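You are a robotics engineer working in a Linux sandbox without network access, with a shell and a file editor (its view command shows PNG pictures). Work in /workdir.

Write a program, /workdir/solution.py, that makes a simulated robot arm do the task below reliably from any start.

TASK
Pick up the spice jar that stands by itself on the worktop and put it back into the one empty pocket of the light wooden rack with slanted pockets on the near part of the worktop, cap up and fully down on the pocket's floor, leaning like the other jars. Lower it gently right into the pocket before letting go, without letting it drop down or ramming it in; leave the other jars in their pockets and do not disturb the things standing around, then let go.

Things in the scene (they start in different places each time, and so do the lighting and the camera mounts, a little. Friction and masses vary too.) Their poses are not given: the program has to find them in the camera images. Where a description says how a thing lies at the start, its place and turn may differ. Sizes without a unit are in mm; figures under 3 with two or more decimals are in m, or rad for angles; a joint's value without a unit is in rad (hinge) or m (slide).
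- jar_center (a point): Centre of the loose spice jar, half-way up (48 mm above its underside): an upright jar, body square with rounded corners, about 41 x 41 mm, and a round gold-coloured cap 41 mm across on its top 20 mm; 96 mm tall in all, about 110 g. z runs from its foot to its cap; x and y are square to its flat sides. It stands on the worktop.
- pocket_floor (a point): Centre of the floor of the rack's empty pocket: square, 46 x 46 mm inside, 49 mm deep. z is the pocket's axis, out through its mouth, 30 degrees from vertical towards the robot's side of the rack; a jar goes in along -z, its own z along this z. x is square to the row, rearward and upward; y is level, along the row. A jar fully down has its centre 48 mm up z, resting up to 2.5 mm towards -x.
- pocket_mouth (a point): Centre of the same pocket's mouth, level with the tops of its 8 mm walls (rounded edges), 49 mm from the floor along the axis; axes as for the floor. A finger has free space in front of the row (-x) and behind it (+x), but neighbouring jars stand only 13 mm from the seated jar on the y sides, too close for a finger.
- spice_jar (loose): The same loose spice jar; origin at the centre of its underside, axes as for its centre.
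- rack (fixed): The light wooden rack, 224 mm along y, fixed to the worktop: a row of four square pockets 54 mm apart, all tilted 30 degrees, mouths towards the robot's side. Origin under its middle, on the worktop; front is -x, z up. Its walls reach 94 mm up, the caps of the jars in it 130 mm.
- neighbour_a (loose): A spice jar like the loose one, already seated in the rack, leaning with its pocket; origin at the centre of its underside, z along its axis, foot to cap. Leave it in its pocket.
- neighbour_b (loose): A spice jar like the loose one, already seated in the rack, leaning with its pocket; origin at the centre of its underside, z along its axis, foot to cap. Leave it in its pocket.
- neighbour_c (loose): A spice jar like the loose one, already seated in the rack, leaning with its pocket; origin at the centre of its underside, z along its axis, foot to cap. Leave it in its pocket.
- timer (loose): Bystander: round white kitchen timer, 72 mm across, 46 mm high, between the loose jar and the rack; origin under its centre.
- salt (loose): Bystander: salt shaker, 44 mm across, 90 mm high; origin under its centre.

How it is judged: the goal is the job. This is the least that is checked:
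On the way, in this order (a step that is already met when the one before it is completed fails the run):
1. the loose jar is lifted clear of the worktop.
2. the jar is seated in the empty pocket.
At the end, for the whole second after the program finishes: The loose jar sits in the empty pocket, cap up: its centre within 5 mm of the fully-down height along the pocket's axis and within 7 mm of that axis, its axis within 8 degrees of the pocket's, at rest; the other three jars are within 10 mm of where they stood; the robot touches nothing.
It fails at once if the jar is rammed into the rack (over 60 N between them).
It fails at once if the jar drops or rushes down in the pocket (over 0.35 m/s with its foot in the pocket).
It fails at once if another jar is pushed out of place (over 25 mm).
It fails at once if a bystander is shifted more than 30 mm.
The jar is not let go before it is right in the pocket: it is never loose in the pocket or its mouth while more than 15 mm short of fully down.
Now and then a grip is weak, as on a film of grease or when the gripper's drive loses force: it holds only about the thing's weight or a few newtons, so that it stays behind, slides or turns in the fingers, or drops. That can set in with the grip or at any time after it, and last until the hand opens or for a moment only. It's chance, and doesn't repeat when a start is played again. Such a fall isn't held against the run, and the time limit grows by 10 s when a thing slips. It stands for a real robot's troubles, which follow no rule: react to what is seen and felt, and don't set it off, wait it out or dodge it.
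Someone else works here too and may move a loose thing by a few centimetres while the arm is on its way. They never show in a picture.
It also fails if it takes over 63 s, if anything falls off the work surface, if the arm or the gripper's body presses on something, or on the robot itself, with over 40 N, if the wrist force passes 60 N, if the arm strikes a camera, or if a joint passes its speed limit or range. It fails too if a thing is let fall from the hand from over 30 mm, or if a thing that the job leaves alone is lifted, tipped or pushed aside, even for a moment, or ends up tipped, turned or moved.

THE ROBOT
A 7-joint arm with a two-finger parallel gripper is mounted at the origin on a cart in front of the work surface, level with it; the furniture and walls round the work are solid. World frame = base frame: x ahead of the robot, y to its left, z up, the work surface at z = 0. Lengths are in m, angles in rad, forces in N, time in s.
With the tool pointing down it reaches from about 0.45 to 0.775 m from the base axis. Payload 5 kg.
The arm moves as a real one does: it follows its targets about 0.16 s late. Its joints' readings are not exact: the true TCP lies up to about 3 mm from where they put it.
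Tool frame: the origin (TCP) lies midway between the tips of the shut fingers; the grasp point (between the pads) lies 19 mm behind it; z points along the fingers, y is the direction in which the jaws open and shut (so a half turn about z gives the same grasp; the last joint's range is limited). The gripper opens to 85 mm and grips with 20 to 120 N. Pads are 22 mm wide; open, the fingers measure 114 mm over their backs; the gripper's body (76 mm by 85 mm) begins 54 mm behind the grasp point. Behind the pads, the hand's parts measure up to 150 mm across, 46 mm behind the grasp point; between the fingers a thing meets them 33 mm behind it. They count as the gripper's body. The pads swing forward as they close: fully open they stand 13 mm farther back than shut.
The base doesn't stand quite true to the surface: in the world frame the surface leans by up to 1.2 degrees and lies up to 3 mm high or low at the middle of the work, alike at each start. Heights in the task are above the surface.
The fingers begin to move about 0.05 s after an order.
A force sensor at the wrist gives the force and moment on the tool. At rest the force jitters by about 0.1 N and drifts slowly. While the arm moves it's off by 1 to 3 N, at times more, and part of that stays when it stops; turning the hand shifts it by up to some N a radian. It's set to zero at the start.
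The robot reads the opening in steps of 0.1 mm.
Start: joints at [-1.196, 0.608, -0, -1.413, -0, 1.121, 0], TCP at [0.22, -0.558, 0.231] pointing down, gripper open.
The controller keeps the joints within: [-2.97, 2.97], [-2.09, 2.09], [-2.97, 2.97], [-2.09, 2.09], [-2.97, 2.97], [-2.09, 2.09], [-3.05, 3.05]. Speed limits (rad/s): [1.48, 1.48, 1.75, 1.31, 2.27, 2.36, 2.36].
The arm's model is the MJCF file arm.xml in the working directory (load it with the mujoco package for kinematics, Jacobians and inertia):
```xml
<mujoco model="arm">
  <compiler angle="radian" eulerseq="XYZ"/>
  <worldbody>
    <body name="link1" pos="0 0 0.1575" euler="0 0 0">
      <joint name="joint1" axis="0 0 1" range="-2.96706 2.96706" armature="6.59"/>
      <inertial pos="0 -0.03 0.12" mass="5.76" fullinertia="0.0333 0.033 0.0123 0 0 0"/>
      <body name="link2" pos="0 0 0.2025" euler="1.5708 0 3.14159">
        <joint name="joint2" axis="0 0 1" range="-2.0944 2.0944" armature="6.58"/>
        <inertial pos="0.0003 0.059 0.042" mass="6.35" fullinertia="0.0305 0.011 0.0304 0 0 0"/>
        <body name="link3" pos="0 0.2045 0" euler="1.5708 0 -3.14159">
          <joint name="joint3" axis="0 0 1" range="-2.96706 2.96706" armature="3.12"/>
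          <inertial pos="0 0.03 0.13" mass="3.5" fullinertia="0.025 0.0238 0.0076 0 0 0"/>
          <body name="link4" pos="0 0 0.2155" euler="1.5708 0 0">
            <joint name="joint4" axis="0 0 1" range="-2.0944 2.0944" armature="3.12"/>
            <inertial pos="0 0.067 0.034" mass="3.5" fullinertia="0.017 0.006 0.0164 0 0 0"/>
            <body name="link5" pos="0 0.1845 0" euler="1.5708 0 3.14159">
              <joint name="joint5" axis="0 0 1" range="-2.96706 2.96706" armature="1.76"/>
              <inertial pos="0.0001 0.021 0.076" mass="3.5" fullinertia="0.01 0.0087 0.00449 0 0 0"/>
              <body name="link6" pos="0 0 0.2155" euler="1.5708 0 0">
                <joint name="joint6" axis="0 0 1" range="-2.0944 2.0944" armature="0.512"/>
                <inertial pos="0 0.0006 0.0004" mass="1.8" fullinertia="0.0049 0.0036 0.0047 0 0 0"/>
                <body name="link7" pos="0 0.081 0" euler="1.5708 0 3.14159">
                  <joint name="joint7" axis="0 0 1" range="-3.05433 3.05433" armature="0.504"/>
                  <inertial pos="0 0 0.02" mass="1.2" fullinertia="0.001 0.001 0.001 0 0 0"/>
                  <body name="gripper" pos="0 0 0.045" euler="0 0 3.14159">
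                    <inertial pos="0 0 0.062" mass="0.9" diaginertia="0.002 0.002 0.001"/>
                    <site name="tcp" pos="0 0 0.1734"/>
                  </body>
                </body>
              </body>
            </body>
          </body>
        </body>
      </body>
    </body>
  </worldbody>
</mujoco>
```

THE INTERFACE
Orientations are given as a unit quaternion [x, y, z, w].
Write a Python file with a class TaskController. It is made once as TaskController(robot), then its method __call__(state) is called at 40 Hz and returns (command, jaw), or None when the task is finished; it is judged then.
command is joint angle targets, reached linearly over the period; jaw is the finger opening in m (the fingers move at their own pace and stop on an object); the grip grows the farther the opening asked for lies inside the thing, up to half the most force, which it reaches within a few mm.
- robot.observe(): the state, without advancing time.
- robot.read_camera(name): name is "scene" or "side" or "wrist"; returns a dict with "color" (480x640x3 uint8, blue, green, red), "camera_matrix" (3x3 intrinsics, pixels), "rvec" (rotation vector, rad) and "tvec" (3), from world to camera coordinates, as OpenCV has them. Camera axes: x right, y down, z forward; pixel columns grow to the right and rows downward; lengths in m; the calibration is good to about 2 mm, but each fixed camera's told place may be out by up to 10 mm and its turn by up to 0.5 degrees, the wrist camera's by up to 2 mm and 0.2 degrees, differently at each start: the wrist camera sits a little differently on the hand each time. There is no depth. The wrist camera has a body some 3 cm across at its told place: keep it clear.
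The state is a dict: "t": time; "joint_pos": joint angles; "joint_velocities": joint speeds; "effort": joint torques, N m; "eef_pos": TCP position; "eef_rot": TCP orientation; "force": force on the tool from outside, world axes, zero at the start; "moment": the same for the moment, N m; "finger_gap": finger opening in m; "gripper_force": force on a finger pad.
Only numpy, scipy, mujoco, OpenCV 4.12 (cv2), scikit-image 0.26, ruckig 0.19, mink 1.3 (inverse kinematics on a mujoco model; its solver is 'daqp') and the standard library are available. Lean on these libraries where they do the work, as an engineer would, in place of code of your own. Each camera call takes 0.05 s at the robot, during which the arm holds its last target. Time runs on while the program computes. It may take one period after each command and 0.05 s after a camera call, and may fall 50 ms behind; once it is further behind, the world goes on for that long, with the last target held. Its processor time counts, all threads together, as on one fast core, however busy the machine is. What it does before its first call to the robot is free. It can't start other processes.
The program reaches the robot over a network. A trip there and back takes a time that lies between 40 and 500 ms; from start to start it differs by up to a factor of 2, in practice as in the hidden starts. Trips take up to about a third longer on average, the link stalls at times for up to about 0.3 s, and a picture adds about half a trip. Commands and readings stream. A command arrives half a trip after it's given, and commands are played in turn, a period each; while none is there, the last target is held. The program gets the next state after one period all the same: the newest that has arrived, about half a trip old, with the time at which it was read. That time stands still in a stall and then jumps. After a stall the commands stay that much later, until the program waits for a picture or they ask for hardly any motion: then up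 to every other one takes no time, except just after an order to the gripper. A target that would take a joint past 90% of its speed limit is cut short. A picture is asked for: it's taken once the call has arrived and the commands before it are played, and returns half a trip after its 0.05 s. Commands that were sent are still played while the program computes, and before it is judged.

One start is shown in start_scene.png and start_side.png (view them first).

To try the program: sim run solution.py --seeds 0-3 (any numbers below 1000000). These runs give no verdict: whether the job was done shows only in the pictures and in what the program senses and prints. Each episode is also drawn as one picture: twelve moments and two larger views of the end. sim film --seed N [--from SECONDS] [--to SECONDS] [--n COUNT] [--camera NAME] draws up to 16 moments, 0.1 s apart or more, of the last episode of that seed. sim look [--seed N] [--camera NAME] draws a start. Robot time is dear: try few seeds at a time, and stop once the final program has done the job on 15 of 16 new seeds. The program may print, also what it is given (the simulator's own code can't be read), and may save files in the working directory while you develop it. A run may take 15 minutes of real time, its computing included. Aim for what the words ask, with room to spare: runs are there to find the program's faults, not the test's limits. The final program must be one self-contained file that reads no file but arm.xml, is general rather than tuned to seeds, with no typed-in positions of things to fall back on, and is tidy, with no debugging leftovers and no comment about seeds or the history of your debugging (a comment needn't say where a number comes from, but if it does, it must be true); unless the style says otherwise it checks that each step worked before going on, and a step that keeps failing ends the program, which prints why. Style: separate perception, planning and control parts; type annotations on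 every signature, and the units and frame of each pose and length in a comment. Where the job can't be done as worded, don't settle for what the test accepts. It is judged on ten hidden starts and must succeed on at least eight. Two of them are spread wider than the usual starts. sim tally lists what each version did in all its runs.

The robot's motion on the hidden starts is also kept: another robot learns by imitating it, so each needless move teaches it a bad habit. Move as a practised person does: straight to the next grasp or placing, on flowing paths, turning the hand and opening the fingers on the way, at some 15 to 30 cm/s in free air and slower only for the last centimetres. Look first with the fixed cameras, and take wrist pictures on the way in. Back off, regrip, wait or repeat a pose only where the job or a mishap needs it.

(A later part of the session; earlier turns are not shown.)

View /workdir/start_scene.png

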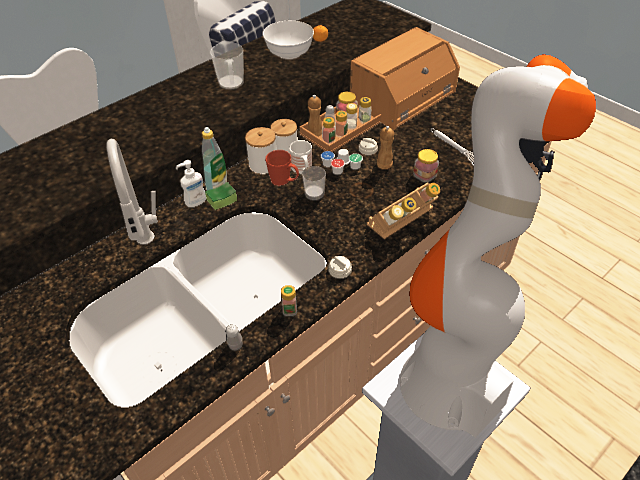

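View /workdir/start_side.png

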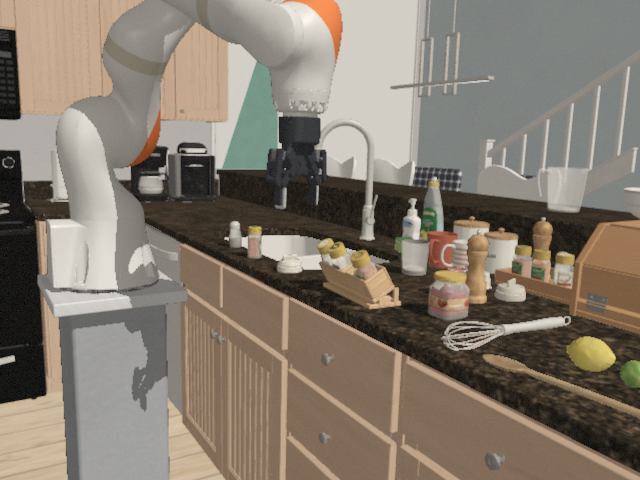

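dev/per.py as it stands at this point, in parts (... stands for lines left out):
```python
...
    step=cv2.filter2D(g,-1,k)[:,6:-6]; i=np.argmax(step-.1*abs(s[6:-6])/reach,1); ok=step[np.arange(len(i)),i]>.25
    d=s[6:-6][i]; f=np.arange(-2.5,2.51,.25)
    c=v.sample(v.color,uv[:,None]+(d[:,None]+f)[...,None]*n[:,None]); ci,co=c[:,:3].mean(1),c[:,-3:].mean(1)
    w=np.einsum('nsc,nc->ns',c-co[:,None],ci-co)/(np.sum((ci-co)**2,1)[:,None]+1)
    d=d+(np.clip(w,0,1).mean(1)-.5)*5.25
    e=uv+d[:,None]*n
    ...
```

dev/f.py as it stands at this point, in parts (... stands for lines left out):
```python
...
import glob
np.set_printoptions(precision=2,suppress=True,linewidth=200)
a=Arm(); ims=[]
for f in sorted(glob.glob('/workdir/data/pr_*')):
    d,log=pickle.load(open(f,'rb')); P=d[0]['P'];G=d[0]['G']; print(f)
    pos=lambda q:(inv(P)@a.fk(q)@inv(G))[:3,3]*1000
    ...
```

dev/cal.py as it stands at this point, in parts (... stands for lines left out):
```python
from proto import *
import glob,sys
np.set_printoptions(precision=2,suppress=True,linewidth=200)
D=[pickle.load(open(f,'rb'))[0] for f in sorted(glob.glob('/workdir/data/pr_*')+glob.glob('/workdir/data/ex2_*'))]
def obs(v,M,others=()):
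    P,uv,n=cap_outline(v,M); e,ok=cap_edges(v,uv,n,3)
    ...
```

```bash
cd /workdir; cat > solution.py <<'E'
"""Put the loose spice jar back into the empty pocket of the slanted rack.

The scene camera finds the jar and the rack roughly and the wrist camera measures both on
the way in. The jar is gripped from above across two flat sides, the hand leaning sideways:
a hand in line with the pocket would need the wrist nearer to the base than the elbow allows.
The jar is measured again in the hand and lowered, lightly held, until the floor is felt.

Lengths are in m, angles in rad, forces in N, times in s. A pose is a 4x4 matrix, in the
world frame unless its comment says otherwise. The frames are:
  jar     origin under the centre, z to the cap, x through the flat side the hand leans to
  pocket  origin at the centre of the floor, z out of the mouth, y along the row, x rearward
  row     a pocket frame moved to the middle of the row
  tool    origin at the TCP, z along the fingers, y across the jaws, x towards the camera
"""
from __future__ import annotations

import itertools
from collections import deque
from dataclasses import dataclass, replace
from pathlib import Path
from typing import Any, Callable, Generator, Sequence

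import cv2
import mink
import mujoco
import numpy as np
from numpy.linalg import inv, norm
from scipy.spatial.transform import Rotation
from skimage.feature import peak_local_max

Array = np.ndarray
Pose = np.ndarray
Waypoint = tuple[Pose, float]  # tool pose in the world, and the speed towards it in m/s
Command = tuple[Array, float]  # joint targets in rad, finger opening in m
Steps = Generator[Command, None, Any]

# The jar, m in the jar frame.
JAR_HEIGHT = 0.096
JAR_RADIUS = 0.0205  # half the body's width, and the cap's radius
CAP_BOTTOM = 0.076
CAP_CENTRE = 0.086

# The rack, m in the pocket frame.
POCKET_PITCH = 0.054
POCKET_DEPTH = 0.049
POCKET_TILT = np.radians(30)  # from vertical
REST_OFFSET = -0.0025  # x of a jar that rests on the front wall
SEATED_CAP_HEIGHT = 0.111  # centre of a seated jar's cap, m above the worktop


class StepFailed(Exception):
    """A step went wrong in a way that a new attempt may put right."""


class GiveUp(Exception):
    """The job cannot be finished."""


# --------------------------------------------------------------------------- geometry

def shift(x: float = 0.0, y: float = 0.0, z: float = 0.0) -> Pose:
    pose = np.eye(4)
    pose[:3, 3] = x, y, z
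    return pose


def displace(motion: Array) -> Pose:
    """The pose with translation motion[:3] (m) and rotation vector motion[3:] (rad)."""
    pose = shift(*motion[:3])
    pose[:3, :3] = cv2.Rodrigues(np.asarray(motion[3:], float))[0]
    return pose


def turn(axis: str, angle: float) -> Pose:
    return displace(np.r_[0, 0, 0, angle * np.eye(3)["xyz".index(axis)]])


def transform(pose: Pose, points: Array | Sequence[float]) -> Array:
    return np.asarray(points) @ pose[:3, :3].T + pose[:3, 3]


def rotation_between(a: Pose, b: Pose) -> Array:
    """Rotation vector from pose a to pose b, rad in the frame of a."""
    return Rotation.from_matrix(a[:3, :3].T @ b[:3, :3]).as_rotvec()


def between(a: Pose, b: Pose, share: float) -> Pose:
    """The pose a share of the straight way from a to b."""
    return a @ displace(share * np.r_[transform(inv(a), b[:3, 3]), rotation_between(a, b)])


def heading(pose: Pose) -> float:
    """Direction of a pose's x axis about the world's vertical, rad."""
    return float(np.arctan2(pose[1, 0], pose[0, 0]))


def wrap(angle: float, period: float = 2 * np.pi) -> float:
    return (angle + period / 2) % period - period / 2


def box(pose: Pose, *ranges: tuple[float, float]) -> Array:
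    """World corners of a box given by its x, y and z ranges, m in the frame of the pose."""
    return transform(pose, np.array(list(itertools.product(*ranges))))


@dataclass(frozen=True)
class Rack:
    row: Pose  # row frame in the world
    empty: int  # the empty pocket, counted from 0 along the row's y

    def pocket(self, index: int | None = None) -> Pose:
        """A pocket's frame in the world, by default that of the empty one."""
        return self.row @ shift(y=((self.empty if index is None else index) - 1.5) * POCKET_PITCH)

    def jars(self) -> list[Pose]:
        """The three seated jars in the world."""
        return [self.pocket(i) @ shift(REST_OFFSET) for i in range(4) if i != self.empty]


# ------------------------------------------------------------------------- perception

# Outline of a cap as the camera sees it: radius at its bottom and at its top, m.
LOOSE_CAP = (0.0207, 0.0199)
SEATED_CAP = (0.0205, 0.0205)
FOOT_EDGE = 0.0197  # x of the visible edge of the jar's rounded foot, m in the jar frame
MAP_CELL = 0.002  # m, cell of the top-down maps
MAP_REACH = 0.8  # m from the base axis; nothing farther off is of interest


class View:
    """One picture with its calibration."""

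    def __init__(self, picture: dict[str, Any]) -> None:
        self.intrinsics = np.asarray(picture["camera_matrix"])  # px
        self.world_to_camera = displace(np.r_[picture["tvec"], picture["rvec"]])
        self.pose = inv(self.world_to_camera)  # camera in the world
        self.colour = picture["color"].astype(np.float32)
        blue, green, red = cv2.split(self.colour)
        # Colour ratios hardly change in shadow: gold is near 1, wood and worktop are low.
        self.gold = (np.clip(((green - blue) / (red + 20) - 0.17) / 0.18, 0, 1)
                     * np.clip((red - 0.7 * green) / (0.2 * green + 1), 0, 1)
                     * np.clip((red - 35) / 20, 0, 1))

    def project(self, points: Array) -> Array:
        """Pixels of world points."""
        rays = transform(self.world_to_camera, points) @ self.intrinsics.T
        return rays[..., :2] / np.maximum(rays[..., 2:], 1e-3)

    def outline(self, points: Array) -> Array:
        """Convex outline of world points, px."""
        return cv2.convexHull(self.project(points).astype(np.float32))

    def look_up(self, image: Array, points: Array) -> Array:
        """Values of one of this view's images at a list or a grid of world points."""
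        pixels = self.project(points)
        return sample(image, pixels) if pixels.ndim == 3 else sample(image, pixels[None])[0]


@dataclass(frozen=True)
class Fit:
    pose: Pose  # the fitted body in the world
    support: list[int]  # for each cap, how many of its 54 outline points lie on an edge


def sample(image: Array, pixels: Array) -> Array:
    return cv2.remap(image, pixels.astype(np.float32), None, cv2.INTER_LINEAR)


def outside(pixels: Array, outlines: Sequence[Array]) -> Array:
    """Which pixels lie well clear of all the outlines."""
    return np.array([all(cv2.pointPolygonTest(o, p, True) < -4 for o in outlines)
                     for p in pixels.tolist()])


def find_spots(view: View, image: Array, height: float, least: float) -> list[Array]:
    """World points at a height (m) where the image has a jar-sized spot, strongest first."""
    x, y = np.mgrid[0.25:MAP_REACH + 0.04:MAP_CELL, -0.7:0.7:MAP_CELL]
    grid = np.dstack([x, y, np.full_like(x, height)])
    radius = np.hypot(*np.mgrid[-16:17, -16:17]) * MAP_CELL
    spot = (radius > 0.012) & (radius < JAR_RADIUS)
    surround = (radius > 0.026) & (radius < 0.032)
    kernel = (spot / spot.sum() - surround / surround.sum()).astype(np.float32)
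    score = cv2.filter2D(view.look_up(image, grid), -1, kernel)
    score[np.hypot(x, y) > MAP_REACH] = 0
    peaks = peak_local_max(score, min_distance=12, threshold_abs=least, num_peaks=12)
    return [grid[i, j] for i, j in peaks]


def cap_outline(view: View, jar: Pose, radii: tuple[float, float]) -> tuple[Array, Array, Array]:
    """A cap's silhouette: points (m, jar frame), their pixels and outward image normals."""
    eye = transform(inv(jar), view.pose[:3, 3])
    facing = np.arccos(min(1.0, JAR_RADIUS / norm(eye[:2])))  # half the arc that faces the eye
    rim = np.linspace(-np.pi, np.pi, 48, endpoint=False)
    on_top = np.where(abs(rim) < facing, eye[2] < JAR_HEIGHT, eye[2] > CAP_BOTTOM)
    on_top[abs(rim) < facing] = False if eye[2] > JAR_HEIGHT else on_top[abs(rim) < facing]
    level = np.r_[on_top, np.tile([0.25, 0.5, 0.75], 2)]
    angle = np.r_[rim, np.repeat([-facing, facing], 3)] + np.arctan2(eye[1], eye[0])
    radial = np.c_[np.cos(angle), np.sin(angle), np.zeros_like(angle)]
    points = radial * np.interp(level, [0, 1], radii)[:, None]
    points[:, 2] = np.interp(level, [0, 1], [CAP_BOTTOM, JAR_HEIGHT])
    tangents = np.cross([0, 0, 1], radial)
    tangents[len(rim):] = 0, 0, 1
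    pixels = view.project(transform(jar, points))
    along = view.project(transform(jar, points + 1e-4 * tangents)) - pixels
    normals = along[:, ::-1] * [1, -1] / (norm(along, axis=1, keepdims=True) + 1e-12)
    normals *= np.sign(np.sum(normals * (pixels - pixels.mean(0)), 1))[:, None]
    return points, pixels, normals


def cap_edges(view: View, pixels: Array, normals: Array, reach: int) -> tuple[Array, Array]:
    """Where the gold ends along each normal, within a reach (px), and whether it does."""
    offsets = np.arange(-reach - 3, reach + 3.01, 0.5)
    gold = sample(view.gold, pixels[:, None] + offsets[:, None] * normals[:, None])
    drop = cv2.filter2D(gold, -1, np.r_[np.ones(6), 0, -np.ones(6)][None] / 6)[:, 6:-6]
    offsets = offsets[6:-6]
    best = np.argmax(drop - 0.1 * abs(offsets) / reach, axis=1)
    found = drop[np.arange(len(best)), best] > 0.25
    # The exact edge is where the colour is half-way between the inside and the outside.
    across = offsets[best][:, None] + np.linspace(-2.5, 2.5, 21)
    colour = sample(view.colour, pixels[:, None] + across[..., None] * normals[:, None])
    inner, outer = colour[:, :3].mean(1), colour[:, -3:].mean(1)
    share = np.einsum("nsc,nc->ns", colour - outer[:, None], inner - outer)
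    share = np.clip(share / (np.sum((inner - outer) ** 2, 1)[:, None] + 1), 0, 1)
    edges = pixels + (offsets[best] + 5.25 * (share.mean(1) - 0.5))[:, None] * normals
    size = np.array(view.gold.shape[::-1])
    return edges, found & (edges > 4).all(1) & (edges < size - 5).all(1)


def foot_edge(view: View, jar: Pose, reach: int) -> tuple[Array, Array, Array]:
    """The foot's edge on the jar's +x side: points (m, jar frame), found pixels, normals.

    All three are empty if there is no clear edge within the reach (px).
    """
    points = np.c_[np.full(15, FOOT_EDGE), np.linspace(-0.009, 0.009, 15), np.zeros(15)]
    pixels = view.project(transform(jar, points))
    normal = (pixels[-1] - pixels[0])[::-1] * [1, -1]
    normal *= np.sign(normal @ (pixels[0] - view.project(jar[:3, 3]))) / norm(normal)
    offsets = np.arange(-reach - 1, reach + 1.01, 0.25)
    blue = sample(view.colour, pixels[:, None] + offsets[:, None] * normal)[..., 0]
    step = abs(np.median(blue[:, 8:] - blue[:, :-8], axis=0))
    peaks = peak_local_max(step, min_distance=4, threshold_abs=10, threshold_rel=0.4)[:, 0]
    if not len(peaks):
        return np.empty((0, 3)), np.empty((0, 2)), np.empty((0, 2))
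    offset = min(offsets[4:-4][peaks], key=abs)
    return points, pixels + offset * normal, np.tile(normal, (len(points), 1))


def fit_caps(view: View, guess: Pose, jars: Sequence[Pose], radii: tuple[float, float],
             spread: Sequence[float], reaches: Sequence[int] = (12, 5, 3),
             hidden: Sequence[Array] = (), with_foot: bool = False) -> Fit:
    """Move a rigid body, on which the jars are posed, until their caps match the picture.

    The spread is the guess's uncertainty along (m) and about (rad) its own axes. Edges are
    sought within each of the reaches (px) in turn, but not inside the hidden outlines (px).
    """
    spread = np.asarray(spread)
    state = np.zeros(6)  # displacement of the body, in units of the spread
    for reach in reaches:
        body = guess @ displace(state * spread)
        outlines = [cap_outline(view, body @ jar, radii) for jar in jars]
        hulls = [cv2.convexHull(pixels.astype(np.float32)) for _, pixels, _ in outlines]
        matches = []
        for i, (jar, (points, pixels, normals)) in enumerate(zip(jars, outlines)):
            edges, found = cap_edges(view, pixels, normals, reach)
            found &= outside(pixels, [*hidden, *hulls[:i], *hulls[i + 1:]])
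            matches.append((transform(jar, points[found]), edges[found], normals[found]))
        if with_foot and reach < reaches[0]:
            points, edges, normals = foot_edge(view, body @ jars[0], 2 * reach)
            matches.append((transform(jars[0], points), edges, normals))
        points, edges, normals = map(np.vstack, zip(*matches))

        def miss(trial: Array) -> Array:
            pixels = view.project(transform(guess @ displace(trial * spread), points))
            return np.sum((pixels - edges) * normals, axis=1)

        # Gauss-Newton with the guess as a prior and ever less tolerance of outliers.
        for tolerance in reach / np.array([1.5, 3, 4, 5]):
            error = miss(state)
            slope = np.array([(miss(state + d) - error) / 1e-3 for d in 1e-3 * np.eye(6)])
            weighted = slope * 2 / (1 + (error / tolerance) ** 2)
            state = state - np.linalg.solve(weighted @ slope.T + np.eye(6), weighted @ error + state)
    on_edge = np.split(abs(miss(state)) < 1.2, np.cumsum([len(m[0]) for m in matches]))
    return Fit(guess @ displace(state * spread), [int(part.sum()) for part in on_edge[:len(jars)]])


def fit_jar(view: View, guess: Pose, spread: Sequence[float], hidden: Sequence[Array] = (),
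            with_foot: bool = False) -> Fit:
    """Fit the loose jar; the spread is that of its cap's centre, in the jar's axes."""
    fit = fit_caps(view, guess @ shift(z=CAP_CENTRE), [shift(z=-CAP_CENTRE)], LOOSE_CAP, spread,
                   hidden=hidden, with_foot=with_foot)
    return replace(fit, pose=fit.pose @ shift(z=-CAP_CENTRE))


def fit_rack(view: View, rack: Rack, spread: Sequence[float], reaches: Sequence[int],
             hidden: Sequence[Array] = ()) -> tuple[Rack, list[int]]:
    """Fit the rack by its three caps; the spread is that of their middle, in level axes."""
    middle = rack.row @ shift(z=CAP_CENTRE) @ turn("y", POCKET_TILT)
    jars = [inv(middle) @ jar for jar in rack.jars()]
    fit = fit_caps(view, middle, jars, SEATED_CAP, spread, reaches, hidden)
    return replace(rack, row=fit.pose @ inv(middle) @ rack.row), fit.support


def woodiness(view: View, rack: Rack) -> float:
    """How much the mouth of the pocket taken to be empty looks like light wood."""
    x, y = np.mgrid[-0.027:0.028:0.009, -0.018:0.019:0.006].reshape(2, -1)
    mouth = transform(rack.pocket(), np.c_[x, y, np.full_like(x, POCKET_DEPTH - 0.003)])
    blue, green, red = view.look_up(view.colour, mouth).T
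    tan = abs((green - blue) / (red + 20) - 0.22) < 0.08
    return float(np.mean(tan * np.clip((red - 60) / 70, 0, 1)))


def find_rack(view: View) -> Rack | None:
    """Find three caps in a row and the empty pocket among or beside them."""
    angles = np.linspace(0, 2 * np.pi, 16, endpoint=False)
    ring = np.c_[0.0165 * np.cos(angles), 0.0165 * np.sin(angles), np.full(16, JAR_HEIGHT - 0.002)]
    guesses = []
    for a, b in itertools.permutations(find_spots(view, view.gold, SEATED_CAP_HEIGHT, 0.2), 2):
        span = b - a
        steps = round(norm(span) / POCKET_PITCH)
        faces_robot = span[1] > 0.6 * abs(span[0])
        if not (faces_robot and 1 <= steps <= 3 and abs(norm(span) - steps * POCKET_PITCH) < 0.018):
            continue
        middle = shift(*(a + b) / 2) @ turn("z", np.arctan2(-span[0], span[1])) @ turn("y", -POCKET_TILT)
        for first, empty in itertools.product(range(4 - steps), range(3)):
            if empty not in (first, first + steps):
                along = (1.5 - first - steps / 2) * POCKET_PITCH
                rack = Rack(middle @ shift(-REST_OFFSET, along, -CAP_CENTRE), empty)
                gold = [view.look_up(view.gold, transform(jar, ring)).mean() for jar in rack.jars()]
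                guesses.append((sum(gold) + min(gold), rack))
    guesses.sort(key=lambda guess: -guess[0])
    reaches = (12, 5, 3) if view.pose[2, 3] < 0.6 else (5, 3, 2)
    fits = [fit_rack(view, rack, (0.015, 0.015, 0.004, 0.012, 0.008, 0.06), reaches)
            for _, rack in guesses[:3]]
    fits = [(rack, support) for rack, support in fits if min(support) >= 12 and sum(support) >= 60]
    if not fits:
        return None
    rack = max(fits, key=lambda fit: sum(fit[1]))[0]
    if rack.empty > 0:
        return rack
    other_end = Rack(rack.row @ shift(y=POCKET_PITCH), 3)
    return max(rack, other_end, key=lambda option: woodiness(view, option))


def find_standing_jar(view: View, rack: Rack) -> Pose | None:
    """Rough pose of the upright jar that is not in the rack; its turn is left open."""
    seated = np.array([transform(jar, (0, 0, CAP_CENTRE)) for jar in rack.jars()])
    for cap in find_spots(view, view.gold, CAP_CENTRE, 0.4):
        if norm(seated - cap, axis=1).min() > 0.06:
            guess = shift(*cap[:2])
            fit = fit_caps(view, guess, [np.eye(4)], LOOSE_CAP, (0.01, 0.01, 0.003, 0, 0, 0), (4, 2))
            if fit.support[0] >= 36:
                return fit.pose
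    return None


def find_shakers(view: View) -> list[Array]:
    """World points (m) of slim grey things, such as the salt, that a finger might strike."""
    blue, _, red = cv2.split(view.colour)
    grey = np.clip((0.3 - abs(red - blue) / (red + 1)) / 0.1, 0, 1) * np.clip((blue - 55) / 20, 0, 1)
    return find_spots(view, grey, 0.025, 0.3)


def label_direction(view: View, jar: Pose) -> float:
    """Direction across the print on the cap, which is square to the jar's sides; rad, jar frame."""
    x, y = np.meshgrid(*2 * [np.linspace(-0.011, 0.011, 45)])
    patch = view.look_up(view.colour, transform(jar, np.dstack([x, y, np.full_like(x, JAR_HEIGHT)])))
    slope_y, slope_x = np.gradient(cv2.GaussianBlur(patch[..., 0] / (patch[..., 1] + 5), None, 2.2))
    return float(np.angle(np.sum((slope_x + 1j * slope_y)[np.hypot(x, y) < 0.009] ** 2)) / 2)


def measure_standing_jar(view: View, expected: Pose) -> Pose | None:
    """The upright jar near where it is expected, turned as little from that as its sides allow."""
    caps = find_spots(view, view.gold, expected[2, 3] + CAP_CENTRE, 0.2)
    nearby = [shift(*cap[:2], expected[2, 3]) for cap in caps
              if norm(cap[:2] - expected[:2, 3]) < 0.09]
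    for guess in [*nearby, shift(*expected[:3, 3])]:
        fit = fit_jar(view, guess, (0.01, 0.01, 0.01, 0, 0, 0))
        if fit.support[0] >= 34 and abs(fit.pose[2, 3]) < 0.02:
            change = wrap(label_direction(view, fit.pose) - heading(expected), np.pi / 2)
            return fit.pose @ turn("z", heading(expected) + change)
    return None


def measure_held_jar(view: View, expected: Pose, rack: Rack | None = None) -> Pose | None:
    """The jar between the pads, where it can slide and turn about its y axis.

    With a rack given, the jar is down among the others, which hide its foot.
    """
    hidden = [] if rack is None else [
        view.outline(transform(jar, cap_outline(view, jar, SEATED_CAP)[0])) for jar in rack.jars()
        if norm(jar[:3, 3] - view.pose[:3, 3]) < norm(expected[:3, 3] - view.pose[:3, 3])]
    spread = (0.004, 0.002, 0.004, 0.003, 0.06 if rack is None else 0.005, 0)
    best = Fit(expected, [0])
    for slide in (0, -0.007, 0.007, -0.014, -0.021, -0.028):
        fit = fit_jar(view, expected @ shift(z=slide), spread, hidden, with_foot=rack is None)
        best = max(best, fit, key=lambda option: option.support[0])
        if best.support[0] >= (38 if rack is None else 24):
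            break
    return best.pose if best.support[0] >= (28 if rack is None else 16) else None


def refine_rack(view: View, rack: Rack, tool: Pose, jar: Pose) -> Rack:
    """Correct the rack by those of its caps that the hand and the held jar leave in sight."""
    width = (-JAR_RADIUS, JAR_RADIUS)
    hidden = [view.outline(box(jar, width, width, (0, JAR_HEIGHT))),
              view.outline(box(tool, (-0.013, 0.013), (-0.05, 0.05), (-0.08, 0)))]
    return fit_rack(view, rack, (0.001, 0.001, 0.0005, 0.002, 0.002, 0.002), (4, 3), hidden)[0]


# --------------------------------------------------------------------------- planning

PERIOD = 0.025  # s between commands
JOINT_SPEEDS = 0.6 * np.array([1.48, 1.48, 1.75, 1.31, 2.27, 2.36, 2.36])  # rad/s
FREE_SPEED = 0.28  # m/s
SHOULDER = np.array([0, 0, 0.36])  # m, world
WRIST = np.array([0, 0, -0.2994])  # m, tool frame
LEAST_REACH = 0.4165  # m from shoulder to wrist with the elbow nearly at its limit
PAD_SETBACK = 0.021  # m from the pads' centre to the TCP with the jar between them
# Leans of the hand from the jar's axis (rad), each with the height of the pads' centre on
# the jar (m) that keeps the fingertips above the rack and the palm above the other jars.
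LEANS = ((np.radians(25), 0.077), (np.radians(30), 0.078),
         (np.radians(35), 0.081), (np.radians(40), 0.086))


@dataclass(frozen=True)
class Grasp:
    side: int  # +1 or -1: the hand leans to this side of the pocket's y
    tool: Pose  # tool in the jar frame


class Arm:
    """Kinematics and smooth joint trajectories."""

    def __init__(self) -> None:
        beside = Path(globals().get("__file__", ".")).with_name("arm.xml")
        model = mujoco.MjModel.from_xml_path(str(beside) if beside.exists() else "arm.xml")
        self.configuration = mink.Configuration(model)
        self.tool_task = mink.FrameTask("tcp", "site", 1.0, 0.3, lm_damping=0.01)
        self.elbow_task = mink.PostureTask(model, cost=1e-4 + 0.003 * np.eye(7)[2])
        self.elbow_task.set_target(np.zeros(7))
        self.limits = [mink.ConfigurationLimit(model, min_distance_from_limits=0.02)]

    def tool_pose(self, joints: Array) -> Pose:
        self.configuration.update(joints)
        return self.configuration.get_transform_frame_to_world("tcp", "site").as_matrix()

    def joints_for(self, tool: Pose, start: Array) -> Array:
        """Joints that bring the tool nearest to a world pose, position before orientation."""
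        self.configuration.update(start)
        self.tool_task.set_target(mink.SE3.from_matrix(tool))
        for _ in range(30):
            step = mink.solve_ik(self.configuration, [self.tool_task, self.elbow_task], 1.0,
                                 "daqp", damping=1e-5, limits=self.limits)
            largest = abs(step).max()
            self.configuration.integrate_inplace(step, min(1.0, 0.4 / max(largest, 1e-9)))
            if largest < 1e-3:
                break
        return self.configuration.q.copy()

    def trajectory(self, start: Array, path: Sequence[Waypoint]) -> Array:
        """Joint targets, one per period, along straight legs with rounded corners and ends."""
        knots, times, here = [start], [0.0], self.tool_pose(start)
        for goal, speed in path:
            length = norm(goal[:3, 3] - here[:3, 3])
            pieces = int(max(length / 0.05, norm(rotation_between(here, goal)) / 0.25)) + 1
            for piece in range(1, pieces + 1):
                joints = self.joints_for(between(here, goal, piece / pieces), knots[-1])
                slowest_joint = np.max(abs(joints - knots[-1]) / JOINT_SPEEDS)
                times.append(times[-1] + max(length / pieces / speed, slowest_joint, 1e-3))
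                knots.append(joints)
            here = goal
        window = np.hanning(17)[1:-1]
        lead = (len(window) - 1) * PERIOD
        clock = np.arange(PERIOD - lead, times[-1] + lead + PERIOD, PERIOD)
        return np.transpose([np.convolve(np.interp(clock, times, joint), window / window.sum(), "valid")
                             for joint in np.transpose(knots)])


def reach(tool: Pose) -> float:
    """Distance from the shoulder to the wrist for a tool pose in the world, m."""
    return float(norm(transform(tool, WRIST) - SHOULDER))


def leaning_tool(lean: float, height: float) -> Pose:
    """Tool in the jar frame: leaning (rad) to +x, the pads' centre at a height (m) on the axis."""
    return shift(z=height) @ turn("y", lean) @ turn("x", np.pi) @ shift(z=PAD_SETBACK)


def tool_at_pocket(pocket: Pose, grasp: Grasp, height: float, rearward: float = 0.0,
                   pivot: float | None = None) -> Pose:
    """Tool in the world with the jar's foot at a height and rearward (m, pocket frame).

    Where the elbow's limit asks for it, the jar is stood a little more upright, about a
    pivot (m up the jar) that is by default the middle of the part inside the pocket.
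    """
    pivot = max(0.0, (POCKET_DEPTH - height) / 2) if pivot is None else pivot
    held = shift(z=-pivot) @ turn("z", grasp.side * np.pi / 2) @ grasp.tool
    for tilt in np.radians(np.arange(0, 25, 0.25)):
        tool = pocket @ shift(rearward, 0, height + pivot) @ turn("y", tilt) @ held
        if reach(tool) > LEAST_REACH:
            break
    return tool


def choose_grasp(rack: Rack) -> Grasp:
    """The least lean with which the arm reaches the pocket's floor, else the best there is."""
    def seated_reach(grasp: Grasp) -> float:
        return reach(rack.pocket() @ turn("z", grasp.side * np.pi / 2) @ grasp.tool)

    options = [Grasp(side, leaning_tool(*lean)) for lean in LEANS for side in (-1, 1)]
    roomy = [grasp for grasp in options if seated_reach(grasp) > LEAST_REACH + 0.008]
    return roomy[0] if roomy else max(options, key=seated_reach)


def fits_rack(grasp: Grasp) -> bool:
    """Whether the jar, held so, is held safely and the hand clears the rack and the other jars."""
    tips = box(grasp.tool, (-0.011, 0.011), (0, 0), (-0.002, -0.002))[:, 2]
    palm = box(grasp.tool, (-0.038, 0.038), (0, 0), (-0.073, -0.073))[:, 2]
    lean = np.arctan2(-grasp.tool[0, 2], -grasp.tool[2, 2])
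    return (POCKET_DEPTH + 0.002 < tips.min() < CAP_BOTTOM + 0.004
            and palm.min() > JAR_HEIGHT + 0.002 and lean > np.radians(15))


def rack_viewpoint(rack: Rack, side: int, mount: Pose) -> Pose:
    """Tool in the world with the whole row in the camera's view; mount is camera in tool."""
    caps = rack.row @ shift(z=CAP_CENTRE)
    tool = caps @ turn("y", POCKET_TILT / 2) @ turn("z", side * np.pi / 2) @ leaning_tool(0.26, 0)
    eye = transform(tool @ mount, (0, 0, 0.26))
    return shift(*(caps[:3, 3] - eye)) @ tool


def face_jar(jar: Pose, side: int) -> Pose:
    """A jar's frame turned to where the hand would best come from."""
    return shift(*jar[:3, 3]) @ turn("z", np.arctan2(jar[1, 3], jar[0, 3]) + side * 0.87)


def choose_face(jar: Pose, grasp: Grasp, shakers: Sequence[Array]) -> Pose:
    """Of the jar's four frames, the one to grasp by: in reach, in the clear, with little turning."""
    def cost(option: Pose) -> float:
        tool = option @ grasp.tool
        turning = abs(wrap(heading(option) - heading(face_jar(jar, grasp.side))))
        too_near = max(0.0, LEAST_REACH + 0.004 - reach(tool))
        # Tall things line the back of the worktop, so the wrist keeps to the near part.
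        too_far = max(0.0, transform(tool @ shift(z=-0.06), WRIST)[0] - 0.64)
        fingers = box(option, (-0.015, 0.025), (-0.05, 0.05), (0, 0))[:, :2]
        crowding = sum(max(0.0, 0.045 - norm(fingers - shaker[:2], axis=1).min())
                       for shaker in shakers if norm(shaker[:2] - jar[:2, 3]) > 0.045)
        return turning + 500 * too_near + 40 * too_far + 60 * crowding

    return min((jar @ turn("z", quarter * np.pi / 2) for quarter in range(4)), key=cost)


def standoff(jar: Pose, grasp: Grasp) -> Pose:
    """Tool in the world with the fingertips a few cm short of the cap and the jar in view."""
    return jar @ grasp.tool @ shift(z=-0.08)


def descent_path(tool: Pose, jar: Pose, grasp: Grasp) -> list[Waypoint]:
    """From the standoff to the grasp: over the cap first, and turned before the body is reached."""
    goal = jar @ grasp.tool
    half_turn = wrap(heading(tool) - heading(goal)) / 2
    return [(jar @ turn("z", half_turn) @ grasp.tool @ shift(z=-0.06), 0.2),
            (goal @ shift(z=-0.025), 0.15), (goal, 0.08)]


def hover(pocket: Pose, grasp: Grasp) -> Pose:
    """Tool in the world with the jar straight above the mouth and higher than the other jars."""
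    rise = 0.085
    return tool_at_pocket(pocket, grasp, POCKET_DEPTH + rise * np.cos(POCKET_TILT),
                          rise * np.sin(POCKET_TILT))


def arc(low: Pose, high: Pose) -> list[Pose]:
    """Tool poses from just above the worktop up to the height of another pose, heading for it."""
    rise = high[2, 3] - low[2, 3]
    distance = norm(high[:2, 3] - low[:2, 3])
    poses = [between(low, high, min(0.5, out / distance)) for out in (0.0, 0.015, 0.05)]
    for pose, share in zip(poses, (0.45, 0.8, 1.0)):
        pose[2, 3] = low[2, 3] + share * rise
    return poses


def insertion_path(pocket: Pose, grasp: Grasp) -> list[Waypoint]:
    """From the hover into the pocket, slow at the mouth and creeping on to the floor."""
    legs = ((0.085, 0.012, 0.15), (0.066, 0, 0.1), (0.055, 0, 0.06), (0.043, 0, 0.03),
            (0.025, 0, 0.05), (0.008, 0, 0.05), (0.0015, 0, 0.02), (-0.003, 0, 0.004))
    return [(tool_at_pocket(pocket, grasp, height, rearward), speed) for height, rearward, speed in legs]


# ---------------------------------------------------------------------------- control

OPEN_GAP = 0.070  # m
FIRM_GRIP = 45.0  # N on a pad; a shut hand that reads less is not holding properly
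LIGHT_GRIP = 11.0  # N on a pad; the jar then slides before it can press hard on the rack
GRIP_STIFFNESS = 55e3  # N per m of opening, when easing the grip
BUMP_FORCE = 12.0  # N
ATTEMPTS = 4


class TaskController:
    """Runs the job as one generator that yields a command each period."""

    def __init__(self, robot: Any) -> None:
        cv2.setNumThreads(1)
        self.robot = robot
        self.arm = Arm()
        self.state: dict[str, Any] = {}
        self.joints = np.zeros(7)  # last joint targets, rad
        self.jaw = OPEN_GAP  # last finger opening asked for, m
        self.mount = np.eye(4)  # wrist camera in the tool frame
        self.shakers: list[Array] = []  # m, world
        self.steps = self.job()

    def __call__(self, state: dict[str, Any]) -> Command | None:
        self.state = state
        try:
            return next(self.steps, None)
        except GiveUp as reason:
            print(f"Stopped: {reason}")
            return None

    # Sensing and moving.

    def look(self) -> tuple[View, Pose]:
        """A wrist picture, and the tool's pose in the world when it was taken."""
        view = View(self.robot.read_camera("wrist"))
        return view, view.pose @ inv(self.mount)

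    def tool(self) -> Pose:
        """The tool's pose in the world as last commanded."""
        return self.arm.tool_pose(self.joints)

    def jar_lost(self) -> bool:
        return self.state["finger_gap"] < 2 * JAR_RADIUS - 0.006

    def bump_guard(self) -> Callable[[], bool]:
        """A test for a force beyond what is felt now."""
        resting = self.state["force"].copy()
        return lambda: norm(self.state["force"] - resting) > BUMP_FORCE

    def move(self, path: Sequence[Waypoint], stop: Callable[[], bool] | None = None) -> Steps:
        """Follow a path; return False if the stop test cut it short."""
        for joints in self.arm.trajectory(self.joints, path):
            if stop is not None and stop():
                return False
            self.joints = joints
            yield self.joints, self.jaw
        return True

    def wait(self, until: Callable[[], bool], longest: float) -> Steps:
        """Hold still until a test is met, for a time (s) at most; return whether it was."""
        for _ in range(round(longest / PERIOD)):
            if until():
                return True
            yield self.joints, self.jaw
        return until()

    def give_way(self) -> None:
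        """Take back the part of the motion that was ordered but not yet made."""
        self.joints = self.state["joint_pos"].copy()

    def open_hand(self) -> Steps:
        self.jaw = OPEN_GAP
        if not (yield from self.wait(lambda: self.state["finger_gap"] > 0.052, 2.0)):
            raise GiveUp("the hand does not open")

    # The job.

    def job(self) -> Steps:
        self.joints = self.state["joint_pos"].copy()
        rack, jar = self.survey()
        rack = yield from self.inspect_rack(rack)
        planned = choose_grasp(rack)
        jar = face_jar(jar, planned.side)
        for _ in range(ATTEMPTS):
            try:
                jar, grasp = yield from self.pick(jar, planned)
                yield from self.place(jar, grasp, rack)
                yield from self.withdraw(rack, planned)
                if self.seated(rack):
                    print("The jar is in its pocket.")
                    return
                raise GiveUp("the jar was let go but is not seen seated in its pocket")
            except StepFailed as reason:
                print(f"{self.state['t']:.1f} s: {reason}")
                jar = yield from self.recover(jar, planned, rack)
                if jar is None:
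                    print("The jar slipped into its pocket and is seated.")
                    return
        raise GiveUp(f"the jar was not placed in {ATTEMPTS} attempts")

    def survey(self) -> tuple[Rack, Pose]:
        """Find the rack and the jar roughly, before the arm moves."""
        self.mount = inv(self.tool()) @ View(self.robot.read_camera("wrist")).pose
        for _ in range(3):
            view = View(self.robot.read_camera("scene"))
            rack = find_rack(view)
            jar = None if rack is None else find_standing_jar(view, rack)
            if jar is not None:
                self.shakers = find_shakers(view)
                return rack, jar
        raise GiveUp("the rack or the loose jar is not seen")

    def inspect_rack(self, rough: Rack) -> Steps:
        """Measure the rack while passing over it on the way to the jar."""
        viewpoint = rack_viewpoint(rough, choose_grasp(rough).side, self.mount)
        for rise in (0.0, 0.05):
            yield from self.move([(shift(z=rise) @ viewpoint, FREE_SPEED)])
            rack = find_rack(self.look()[0])
            if rack is not None:
                return rack
        raise GiveUp("the wrist camera does not find the rack")

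    def pick(self, jar: Pose, planned: Grasp) -> Steps:
        """Grasp and lift the jar; return where it stood and how it is held."""
        if norm(self.tool()[:3, 3] - (jar @ planned.tool)[:3, 3]) > 0.04:
            jar = yield from self.approach(jar, planned)
        jar = yield from self.centre(jar, planned)
        self.jaw = 0.0
        yield from self.wait(lambda: self.state["gripper_force"] > FIRM_GRIP or self.jar_lost(), 1.0)
        gap, force = self.state["finger_gap"], self.state["gripper_force"]
        if force < FIRM_GRIP or abs(gap - 2 * JAR_RADIUS) > 0.003:
            raise StepFailed(f"poor grip: {1000 * gap:.1f} mm, {force:.0f} N")

        gripped = inv(jar) @ self.tool()
        yield from self.move([(shift(z=0.022) @ self.tool(), 0.15)])
        view, tool = self.look()
        held = measure_held_jar(view, tool @ inv(gripped))
        if held is None:
            raise StepFailed("the jar did not come up with the hand")
        grasp = replace(planned, tool=inv(held) @ tool)
        slid = norm(grasp.tool[:3, 3] - gripped[:3, 3]) > 0.004
        if slid or self.state["gripper_force"] < FIRM_GRIP or not fits_rack(grasp):
            yield from self.move([(shift(z=0.001) @ jar @ grasp.tool, 0.06)])
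            raise StepFailed("the grip is weak; the jar was put back down")
        return jar, grasp

    def approach(self, jar: Pose, grasp: Grasp) -> Steps:
        """Bring the open fingers round the jar, measuring it on the way; return its pose."""
        viewpoint = standoff(jar, grasp)
        path = [(viewpoint, 0.2)]
        if norm(viewpoint[:2, 3] - self.tool()[:2, 3]) > 0.08:
            path.insert(0, (shift(z=0.03) @ viewpoint @ shift(z=-0.03), FREE_SPEED))
        yield from self.move(path)
        found = measure_standing_jar(self.look()[0], jar)
        if found is None:
            raise StepFailed("the jar is not where it was seen")
        jar = choose_face(found, grasp, self.shakers)
        if not (yield from self.move(descent_path(self.tool(), jar, grasp), self.bump_guard())):
            self.give_way()
            raise StepFailed("a finger touched something on the way down")
        return jar

    def centre(self, jar: Pose, grasp: Grasp) -> Steps:
        """Check that the jar stands between the fingers, and correct the hand if need be."""
        found = measure_standing_jar(self.look()[0], jar)
        if found is None or norm(found[:2, 3] - jar[:2, 3]) > 0.015:
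            raise StepFailed("the jar is not between the fingers")
        goal, tool = found @ grasp.tool, self.tool()
        if norm(goal[:3, 3] - tool[:3, 3]) > 0.004 or norm(rotation_between(tool, goal)) > 0.15:
            yield from self.move([(goal, 0.08)])
            yield from self.wait(lambda: norm(self.state["eef_pos"] - goal[:3, 3]) < 0.002, 0.5)
        return found

    def place(self, stand: Pose, grasp: Grasp, rack: Rack) -> Steps:
        """Carry the jar from above where it stood and seat it, still held."""
        above = hover(rack.pocket(), grasp)
        path = [(pose, FREE_SPEED) for pose in [*arc(self.tool(), above), above]]
        nudge = np.zeros(3)  # m, pocket frame: the way the walls have pushed the jar
        for _ in range(ATTEMPTS):
            if not (yield from self.move(path, self.jar_lost)):
                raise StepFailed("the jar fell from the hand")
            view, tool = self.look()
            held = measure_held_jar(view, tool @ inv(grasp.tool))
            if held is None:
                raise StepFailed("the jar is not seen in the hand")
            grasp = replace(grasp, tool=inv(held) @ tool)
            if not fits_rack(grasp):
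                yield from self.put_back(stand, grasp)
                raise StepFailed("the jar shifted in the hand and was put back down")
            seen = refine_rack(view, rack, tool, held)
            pocket = seen.pocket() @ shift(*nudge)

            push = yield from self.insert(pocket, grasp)
            view, tool = self.look()
            if self.jar_lost():
                raise StepFailed("the jar fell from the hand at the pocket")
            held = measure_held_jar(view, tool @ inv(grasp.tool), seen)
            height = transform(inv(pocket), (tool @ inv(grasp.tool) if held is None else held)[:3, 3])[2]
            if held is not None and height < 0.003:
                return
            print(f"{self.state['t']:.1f} s: the jar stopped {1000 * height:.0f} mm short")
            if norm(push[:2]) > 1.5:
                nudge[:2] += 0.002 * push[:2] / norm(push[:2])
            self.jaw = 0.0
            path = [(tool_at_pocket(pocket, grasp, 0.06), 0.06), (hover(pocket, grasp), 0.15)]
        yield from self.move(path, self.jar_lost)
        yield from self.put_back(stand, grasp)
        yield from self.open_hand()
        raise GiveUp("the jar does not go into the pocket; it was put back down")

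    def insert(self, pocket: Pose, grasp: Grasp) -> Steps:
        """Lower the jar until something stops it; return the force then (N, pocket frame)."""
        resting = self.state["force"].copy()
        firm_gap = self.state["finger_gap"]
        self.jaw = firm_gap + 0.0004
        recent: deque[float] = deque(maxlen=16)  # axial force, N
        adjusted = self.state["t"]

        def push() -> Array:
            return pocket[:3, :3].T @ (self.state["force"] - resting)

        def stopped() -> bool:
            nonlocal adjusted
            if self.state["t"] > adjusted + 0.35:
                adjusted = self.state["t"]
                excess = self.state["gripper_force"] - LIGHT_GRIP
                if abs(excess) > 3:
                    self.jaw = min(self.jaw + excess / GRIP_STIFFNESS, firm_gap + 0.001)
            jar = self.arm.tool_pose(self.state["joint_pos"]) @ inv(grasp.tool)
            near_floor = transform(inv(pocket), jar[:3, 3])[2] < 0.004
            recent.append(push()[2])
            on_floor = near_floor and recent[-1] > np.median(recent) + 1.8
            return on_floor or push()[2] > 8.0 or norm(push()) > BUMP_FORCE or self.jar_lost()

        if not (yield from self.move(insertion_path(pocket, grasp), stopped)):
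            self.give_way()
        felt = push()
        yield self.joints, self.jaw
        return felt

    def put_back(self, stand: Pose, grasp: Grasp) -> Steps:
        """Carry the jar from above the rack and stand it where it stood."""
        down = shift(z=0.001) @ stand @ grasp.tool
        over = shift(z=0.02) @ down
        path = [(pose, FREE_SPEED) for pose in arc(over, self.tool())[::-1]]
        yield from self.move([*path, (over, 0.15), (down, 0.04)], self.jar_lost)

    def withdraw(self, rack: Rack, grasp: Grasp) -> Steps:
        """Let go and draw the fingers back along the pocket's axis."""
        yield from self.open_hand()
        clear = tool_at_pocket(rack.pocket(), grasp, 0.06, pivot=grasp.tool[2, 3])
        yield from self.move([(clear, 0.15)])

    def seated(self, rack: Rack) -> bool:
        """Whether the wrist camera sees the jar fully down in the pocket."""
        rest = rack.pocket() @ shift(REST_OFFSET)
        jar = measure_held_jar(self.look()[0], rest, rack)
        return jar is not None and norm(jar[:3, 3] - rest[:3, 3]) < 0.005

    def recover(self, jar: Pose, grasp: Grasp, rack: Rack) -> Steps:
        """After a mishap, return where the jar now stands, or None if it is in its pocket."""
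        yield from self.open_hand()
        raise GiveUp("no recovery")
E
cat > dev/wrap.in <<'E'


import pickle as _pk, sys as _sys
class _Rec:
    def __init__(s,r): s.r=r; s.pics=[]
    def observe(s): return s.r.observe()
    def read_camera(s,n):
        c=s.r.read_camera(n); f=_sys._getframe(1)
        if f.f_code.co_name=='look': f=f.f_back
        s.pics.append(dict(c,name=f.f_code.co_name+':'+n,state=s.r.observe())); return c
_Base=TaskController
def _fmt(M): return (M[:3,3]*1e3).round(1).tolist(), np.degrees(Rotation.from_matrix(M[:3,:3]).as_rotvec()).round(1).tolist()
_mh=measure_held_jar
def measure_held_jar(v,e,r=None):
    j=_mh(v,e,r); print('  held',None if j is None else _fmt(inv(e)@j)); return j
_rr=refine_rack
def refine_rack(v,r,t,j):
    o=_rr(v,r,t,j); print('  refine',_fmt(inv(r.pocket())@o.pocket())[0]); return o
_cg=choose_grasp
def choose_grasp(r):
    g=_cg(r); print('  rack',(r.pocket()[:3,3]*1e3).round(1),round(np.degrees(heading(r.row)),1),r.empty,'side',g.side,'lean',round(np.degrees(np.arctan2(-g.tool[0,2],-g.tool[2,2]))),'reach',round(reach(r.pocket()@turn('z',g.side*np.pi/2)@g.tool),3)); return g
class TaskController(_Base):
    def __init__(s,r): s.rec=_Rec(r); super().__init__(s.rec); s.log=[]; s.extra={}
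    def __call__(s,st):
        o=super().__call__(st); s.log.append((st,o))
        if o is None:
            key=int(abs(next(p for p in s.rec.pics if 'scene' in p['name'])['tvec'][0])*1e6)
            _pk.dump((s.rec.pics,s.log,s.extra),open(f'/workdir/data/run_{key}.pkl','wb')); print('  key',key,[(p['name'][:6],round(p['state']['t'],1)) for p in s.rec.pics])
        return o
    def insert(s,p,g):
        n=len(s.log); f=yield from super().insert(p,g); s.extra.update(pocket=p,tool=g.tool,n=n)
        F=np.array([p[:3,:3].T@(l[0]['force']-s.log[n-1][0]['force']) for l in s.log[n:]])
        print('  stop at',_fmt(inv(p)@s.tool()@inv(g.tool))[0],'push',f.round(1),'late lateral',F[-25:-5,:2].mean(0).round(1),'grip',round(s.state['gripper_force'],1))
        if PROBE: yield from s.probe(p,g)
        return f
    def probe(s,p,g):
        back=s.tool(); j=s.jaw; s.jaw=0.; up=tool_at_pocket(p,g,.03); yield from s.move([(up,.05)]); yield from s.wait(lambda:False,.4); out=[]
        for d in ([1,0,0],[-1,0,0],[0,1,0],[0,-1,0]):
            w=p[:3,:3]@d; f0=s.state['force'].copy()
            yield from s.move([(shift(*w*.006)@up,.003)],lambda:-(s.state['force']-f0)@w>1.5)
            out.append(round(float((s.state['eef_pos']-up[:3,3])@w*1e3),2)); s.give_way(); yield from s.move([(up,.01)]); yield from s.wait(lambda:False,.3)
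        print('  probe +x -x +y -y',out,'centre',round((out[0]-out[1])/2,2),round((out[2]-out[3])/2,2)); yield from s.move([(p@shift(z=.001)@inv(p)@back,.03)]); yield from s.wait(lambda:False,.3)
E
cat > dev/mk.sh <<'E'
cd /workdir; (cat solution.py; echo "PROBE=${1:-0}"; cat dev/wrap.in) > try.py
E
cat > dev/off.py <<'E'
import sys,glob,pickle,time; sys.path.insert(0,'/workdir')
from solution import *
import solution as S, common
np.set_printoptions(precision=3,suppress=True,linewidth=200)
cv2.setNumThreads(1)
for d in common.starts():
    t=time.time(); v=View(d['scene']); r=find_rack(v); j=find_standing_jar(v,r); sh=find_shakers(v)
    o=Rack(r.row@shift(y=.054*(1 if r.empty==0 else -1)),3-r.empty)
    print(r.empty,r.row[:3,3],round(woodiness(v,r),2),round(woodiness(v,o),2),fit_rack(v,r,[.001]*6,(2,))[1],j[:3,3],fit_caps(v,j,[np.eye(4)],LOOSE_CAP,[.001]*6,(2,)).support,[s[:2] for s in sh],round(time.time()-t,2))
A=Arm()
for f in sorted(glob.glob('/workdir/data/pr_*')+glob.glob('/workdir/data/ex2_*')):
    d=pickle.load(open(f,'rb'))[0]; mount=inv(A.tool_pose(d[1]['state']['joint_pos']))@View(d[1]).pose; print(f)
    for c in d[2:]:
        v=View(c); tool=v.pose@inv(mount); n=c['name']; t=time.time()
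        if n=='A': r=find_rack(v); o=Rack(r.row@shift(y=.054*(1 if r.empty==0 else -1)),3-r.empty); print(n,r.empty,r.row[:3,3],woodiness(v,r),woodiness(v,o))
        if n=='B': j=measure_standing_jar(v,tool@shift(z=.08)@inv(leaning_tool(*LEANS[0]))); print(n,j[:3,3]*1e3,heading(j))
        if n=='G': j=measure_standing_jar(v,j); j=j@turn('z',wrap(heading(tool)-heading(j)+np.pi/4,2*np.pi)//(np.pi/2)*np.pi/2); print(n,j[:3,3]*1e3,heading(j),heading(tool)); G=inv(j)@tool
        if n in('closed','lift','light','C','D','seat','after'):
            h=measure_held_jar(v,tool@inv(G),r if n in('D','seat') else None); E=G@inv(tool)@h; print(n,E[:3,3]*1e3,np.degrees(rotation_between(np.eye(4),E)),round(time.time()-t,3))
            if n=='lift': G=inv(h)@tool
E
cd dev; python off.py
```

```text
0 [ 0.606 -0.254  0.036] 0.93 0.35 [38, 30, 41] [ 0.426  0.119 -0.001] [52] [array([0.43 , 0.346]), array([0.412, 0.132]), array([ 0.478, -0.082]), array([ 0.738, -0.222]), array([ 0.632, -0.28 ]), array([ 0.448, -0.044]), array([ 0.596, -0.294]), array([0.494, 0.05 ]), array([0.494, 0.122]), array([0.5  , 0.622])] 0.18
0 [ 0.53  -0.213  0.038] 0.92 0.39 [37, 33, 41] [ 0.477  0.182 -0.001] [53] [array([0.442, 0.372]), array([ 0.748, -0.202]), array([ 0.474, -0.07 ]), array([ 0.444, -0.032]), array([0.498, 0.12 ]), array([ 0.572, -0.186]), array([ 0.566, -0.154]), array([0.498, 0.222]), array([ 0.512, -0.016])] 0.13
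2 [ 0.619 -0.229  0.039] 0.57 0.44 [30, 24, 33] [ 0.464  0.102 -0.001] [53] [array([0.466, 0.34 ]), array([ 0.464, -0.114]), array([ 0.76 , -0.216]), array([ 0.522, -0.026]), array([ 0.344, -0.552]), array([0.514, 0.024]), array([0.512, 0.114]), array([ 0.394, -0.664]), array([ 0.636, -0.222]), array([0.51 , 0.616])] 0.13
1 [ 0.564 -0.378  0.039] 0.73 0.73 [41, 31, 27] [ 0.444  0.082 -0.   ] [50] [array([0.45 , 0.334]), array([ 0.49, -0.09]), array([ 0.452, -0.064]), array([ 0.548, -0.49 ]), array([ 0.554, -0.542]), array([ 0.528, -0.034]), array([0.514, 0.08 ]), array([0.51 , 0.616]), array([0.518, 0.014])] 0.13
2 [ 0.57  -0.225  0.037] 0.85 0.45 [31, 37, 47] [ 0.443 -0.022 -0.   ] [42] [array([0.434, 0.38 ]), array([ 0.446, -0.094]), array([ 0.48, -0.13]), array([ 0.544, -0.358]), array([ 0.752, -0.228]), array([ 0.512, -0.028]), array([0.5  , 0.616])] 0.13
3 [ 0.519 -0.364  0.038] 0.73 0.04 [36, 24, 32] [ 0.494  0.043 -0.001] [50] [array([0.472, 0.358]), array([ 0.524, -0.034]), array([ 0.472, -0.064]), array([ 0.516, -0.462]), array([ 0.438, -0.028]), array([ 0.358, -0.58 ]), array([0.516, 0.08 ]), array([0.508, 0.612]), array([ 0.324, -0.454])] 0.13
0 [ 0.644 -0.284  0.037] 0.81 0.64 [36, 22, 35] [ 0.461  0.102 -0.001] [50] [array([0.47 , 0.352]), array([ 0.492, -0.082]), array([ 0.456, -0.046]), array([ 0.662, -0.32 ]), array([ 0.532, -0.028]), array([ 0.768, -0.224]), array([0.524, 0.026]), array([ 0.34 , -0.292]), array([0.522, 0.106]), array([ 0.658, -0.256])] 0.13
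1 [ 0.496 -0.377  0.036] 0.64 0.64 [38, 36, 34] [ 0.419  0.107 -0.001] [49] [array([0.456, 0.372]), array([ 0.748, -0.228]), array([ 0.436, -0.044]), array([ 0.47 , -0.078]), array([ 0.534, -0.364]), array([ 0.508, -0.03 ]), array([0.494, 0.618]), array([ 0.526, -0.32 ]), array([0.328, 0.306])] 0.15
1 [ 0.577 -0.305  0.04 ] 0.71 0.71 [41, 27, 26] [ 0.454  0.149 -0.001] [50] [array([0.456, 0.312]), array([ 0.504, -0.104]), array([ 0.488, -0.074]), array([ 0.574, -0.47 ]), array([ 0.538, -0.046]), array([ 0.37 , -0.574]), array([0.524, 0.15 ]), array([0.524, 0.08 ])] 0.15
1 [ 0.568 -0.331  0.037] 0.9 0.9 [39, 35, 30] [ 0.454  0.246 -0.001] [54] [array([0.436, 0.322]), array([ 0.48 , -0.086]), array([ 0.754, -0.226]), array([ 0.442, -0.064]), array([ 0.548, -0.478]), array([ 0.518, -0.028]), array([0.51 , 0.176]), array([0.51, 0.26]), array([ 0.356, -0.564]), array([ 0.54, -0.43]), array([ 0.408, -0.676])] 0.15
3 [ 0.469 -0.317  0.039] 0.69 0.59 [30, 12, 30] [ 0.486  0.211 -0.   ] [50] [array([0.436, 0.376]), array([ 0.466, -0.11 ]), array([0.502, 0.15 ]), array([ 0.428, -0.078]), array([ 0.512, -0.022]), array([ 0.754, -0.224]), array([0.504, 0.25 ]), array([ 0.458, -0.486]), array([ 0.482, -0.328]), array([0.338, 0.312])] 0.16
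2 [ 0.524 -0.348  0.039] 0.79 0.45 [38, 40, 51] [ 0.456  0.213 -0.   ] [52] [array([0.442, 0.312]), array([ 0.47, -0.09]), array([ 0.44 , -0.052]), array([0.498, 0.142]), array([ 0.752, -0.224]), array([ 0.516, -0.396]), array([ 0.51 , -0.034]), array([ 0.52 , -0.442]), array([0.498, 0.622]), array([0.5  , 0.234])] 0.13
/workdir/data/ex2_327767.pkl
A 2 [ 0.568 -0.223  0.035] 0.7522546648979187 0.30483099818229675
B [445.109 -23.071  -5.26 ] -0.41681368748215253
G [444.604 -23.388  -5.11 ] -0.40070469776657636 -0.4148687783804085
closed [1.678 1.688 0.373] [-0.016 -0.732 -0.   ] 0.009
lift [1.639 1.586 0.308] [-0.034 -0.735  0.   ] 0.009
light [ 0.038  0.024 -0.095] [-0.012 -0.093  0.   ] 0.009
after [ 0.037 -0.012 -0.027] [-0.007 -0.048 -0.   ] 0.009
/workdir/data/ex2_350173.pkl
A 3 [ 0.505 -0.36   0.037] 0.5485826730728149 0.3264423608779907
B [486.792  42.967  -5.868] -1.1518048802998404
G [487.242  43.4    -5.385] -1.1573859314110617 -1.1514010089528033
closed [ 1.654 -0.668  0.417] [ 0.019 -0.851 -0.   ] 0.009
light [ 1.667 -0.669  0.423] [ 0.023 -0.852 -0.   ] 0.009
after [ 1.203 -0.205  1.621] [ 0.063 -1.416  0.   ] 0.041
/workdir/data/pr_321367.pkl
A 1 [ 0.551 -0.373  0.04 ] 0.9898192882537842 0.9898192882537842
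B [425.348 102.617  -5.185] -0.5990390936520439
G [425.407 102.356  -4.818] -0.5995806614544731 -0.5979459554946224
closed [1.728 0.92  0.456] [-0.022 -0.786  0.   ] 0.007
lift [1.596 0.921 0.365] [ 0.001 -0.757  0.   ] 0.007
C [-0.039  0.046 -0.035] [ 0.025  0.024 -0.   ] 0.007
D [ 0.128  0.014 -0.037] [ 0.014 -0.083  0.   ] 0.006
seat [ 0.642 -0.055  0.325] [ 0.001  0.023 -0.   ] 0.031
/workdir/data/pr_352875.pkl
A 2 [ 0.617 -0.24   0.039] 0.7755101919174194 0.3265306055545807
B [461.032  95.734  -4.871] -0.6468048254635673
G [461.384  96.045  -4.401] -0.653736368813787 -0.6477465140880061
closed [1.643 1.768 0.359] [ 0.006 -0.714  0.   ] 0.008
lift [1.69  1.769 0.293] [ 0.005 -0.774 -0.   ] 0.008
C [-0.044  0.014  0.074] [0.032 0.072 0.   ] 0.008
D [ 0.252 -0.037  0.096] [ 0.01  -0.076 -0.   ] 0.006
seat [ 0.253 -0.09   0.154] [0.006 0.022 0.   ] 0.006
```

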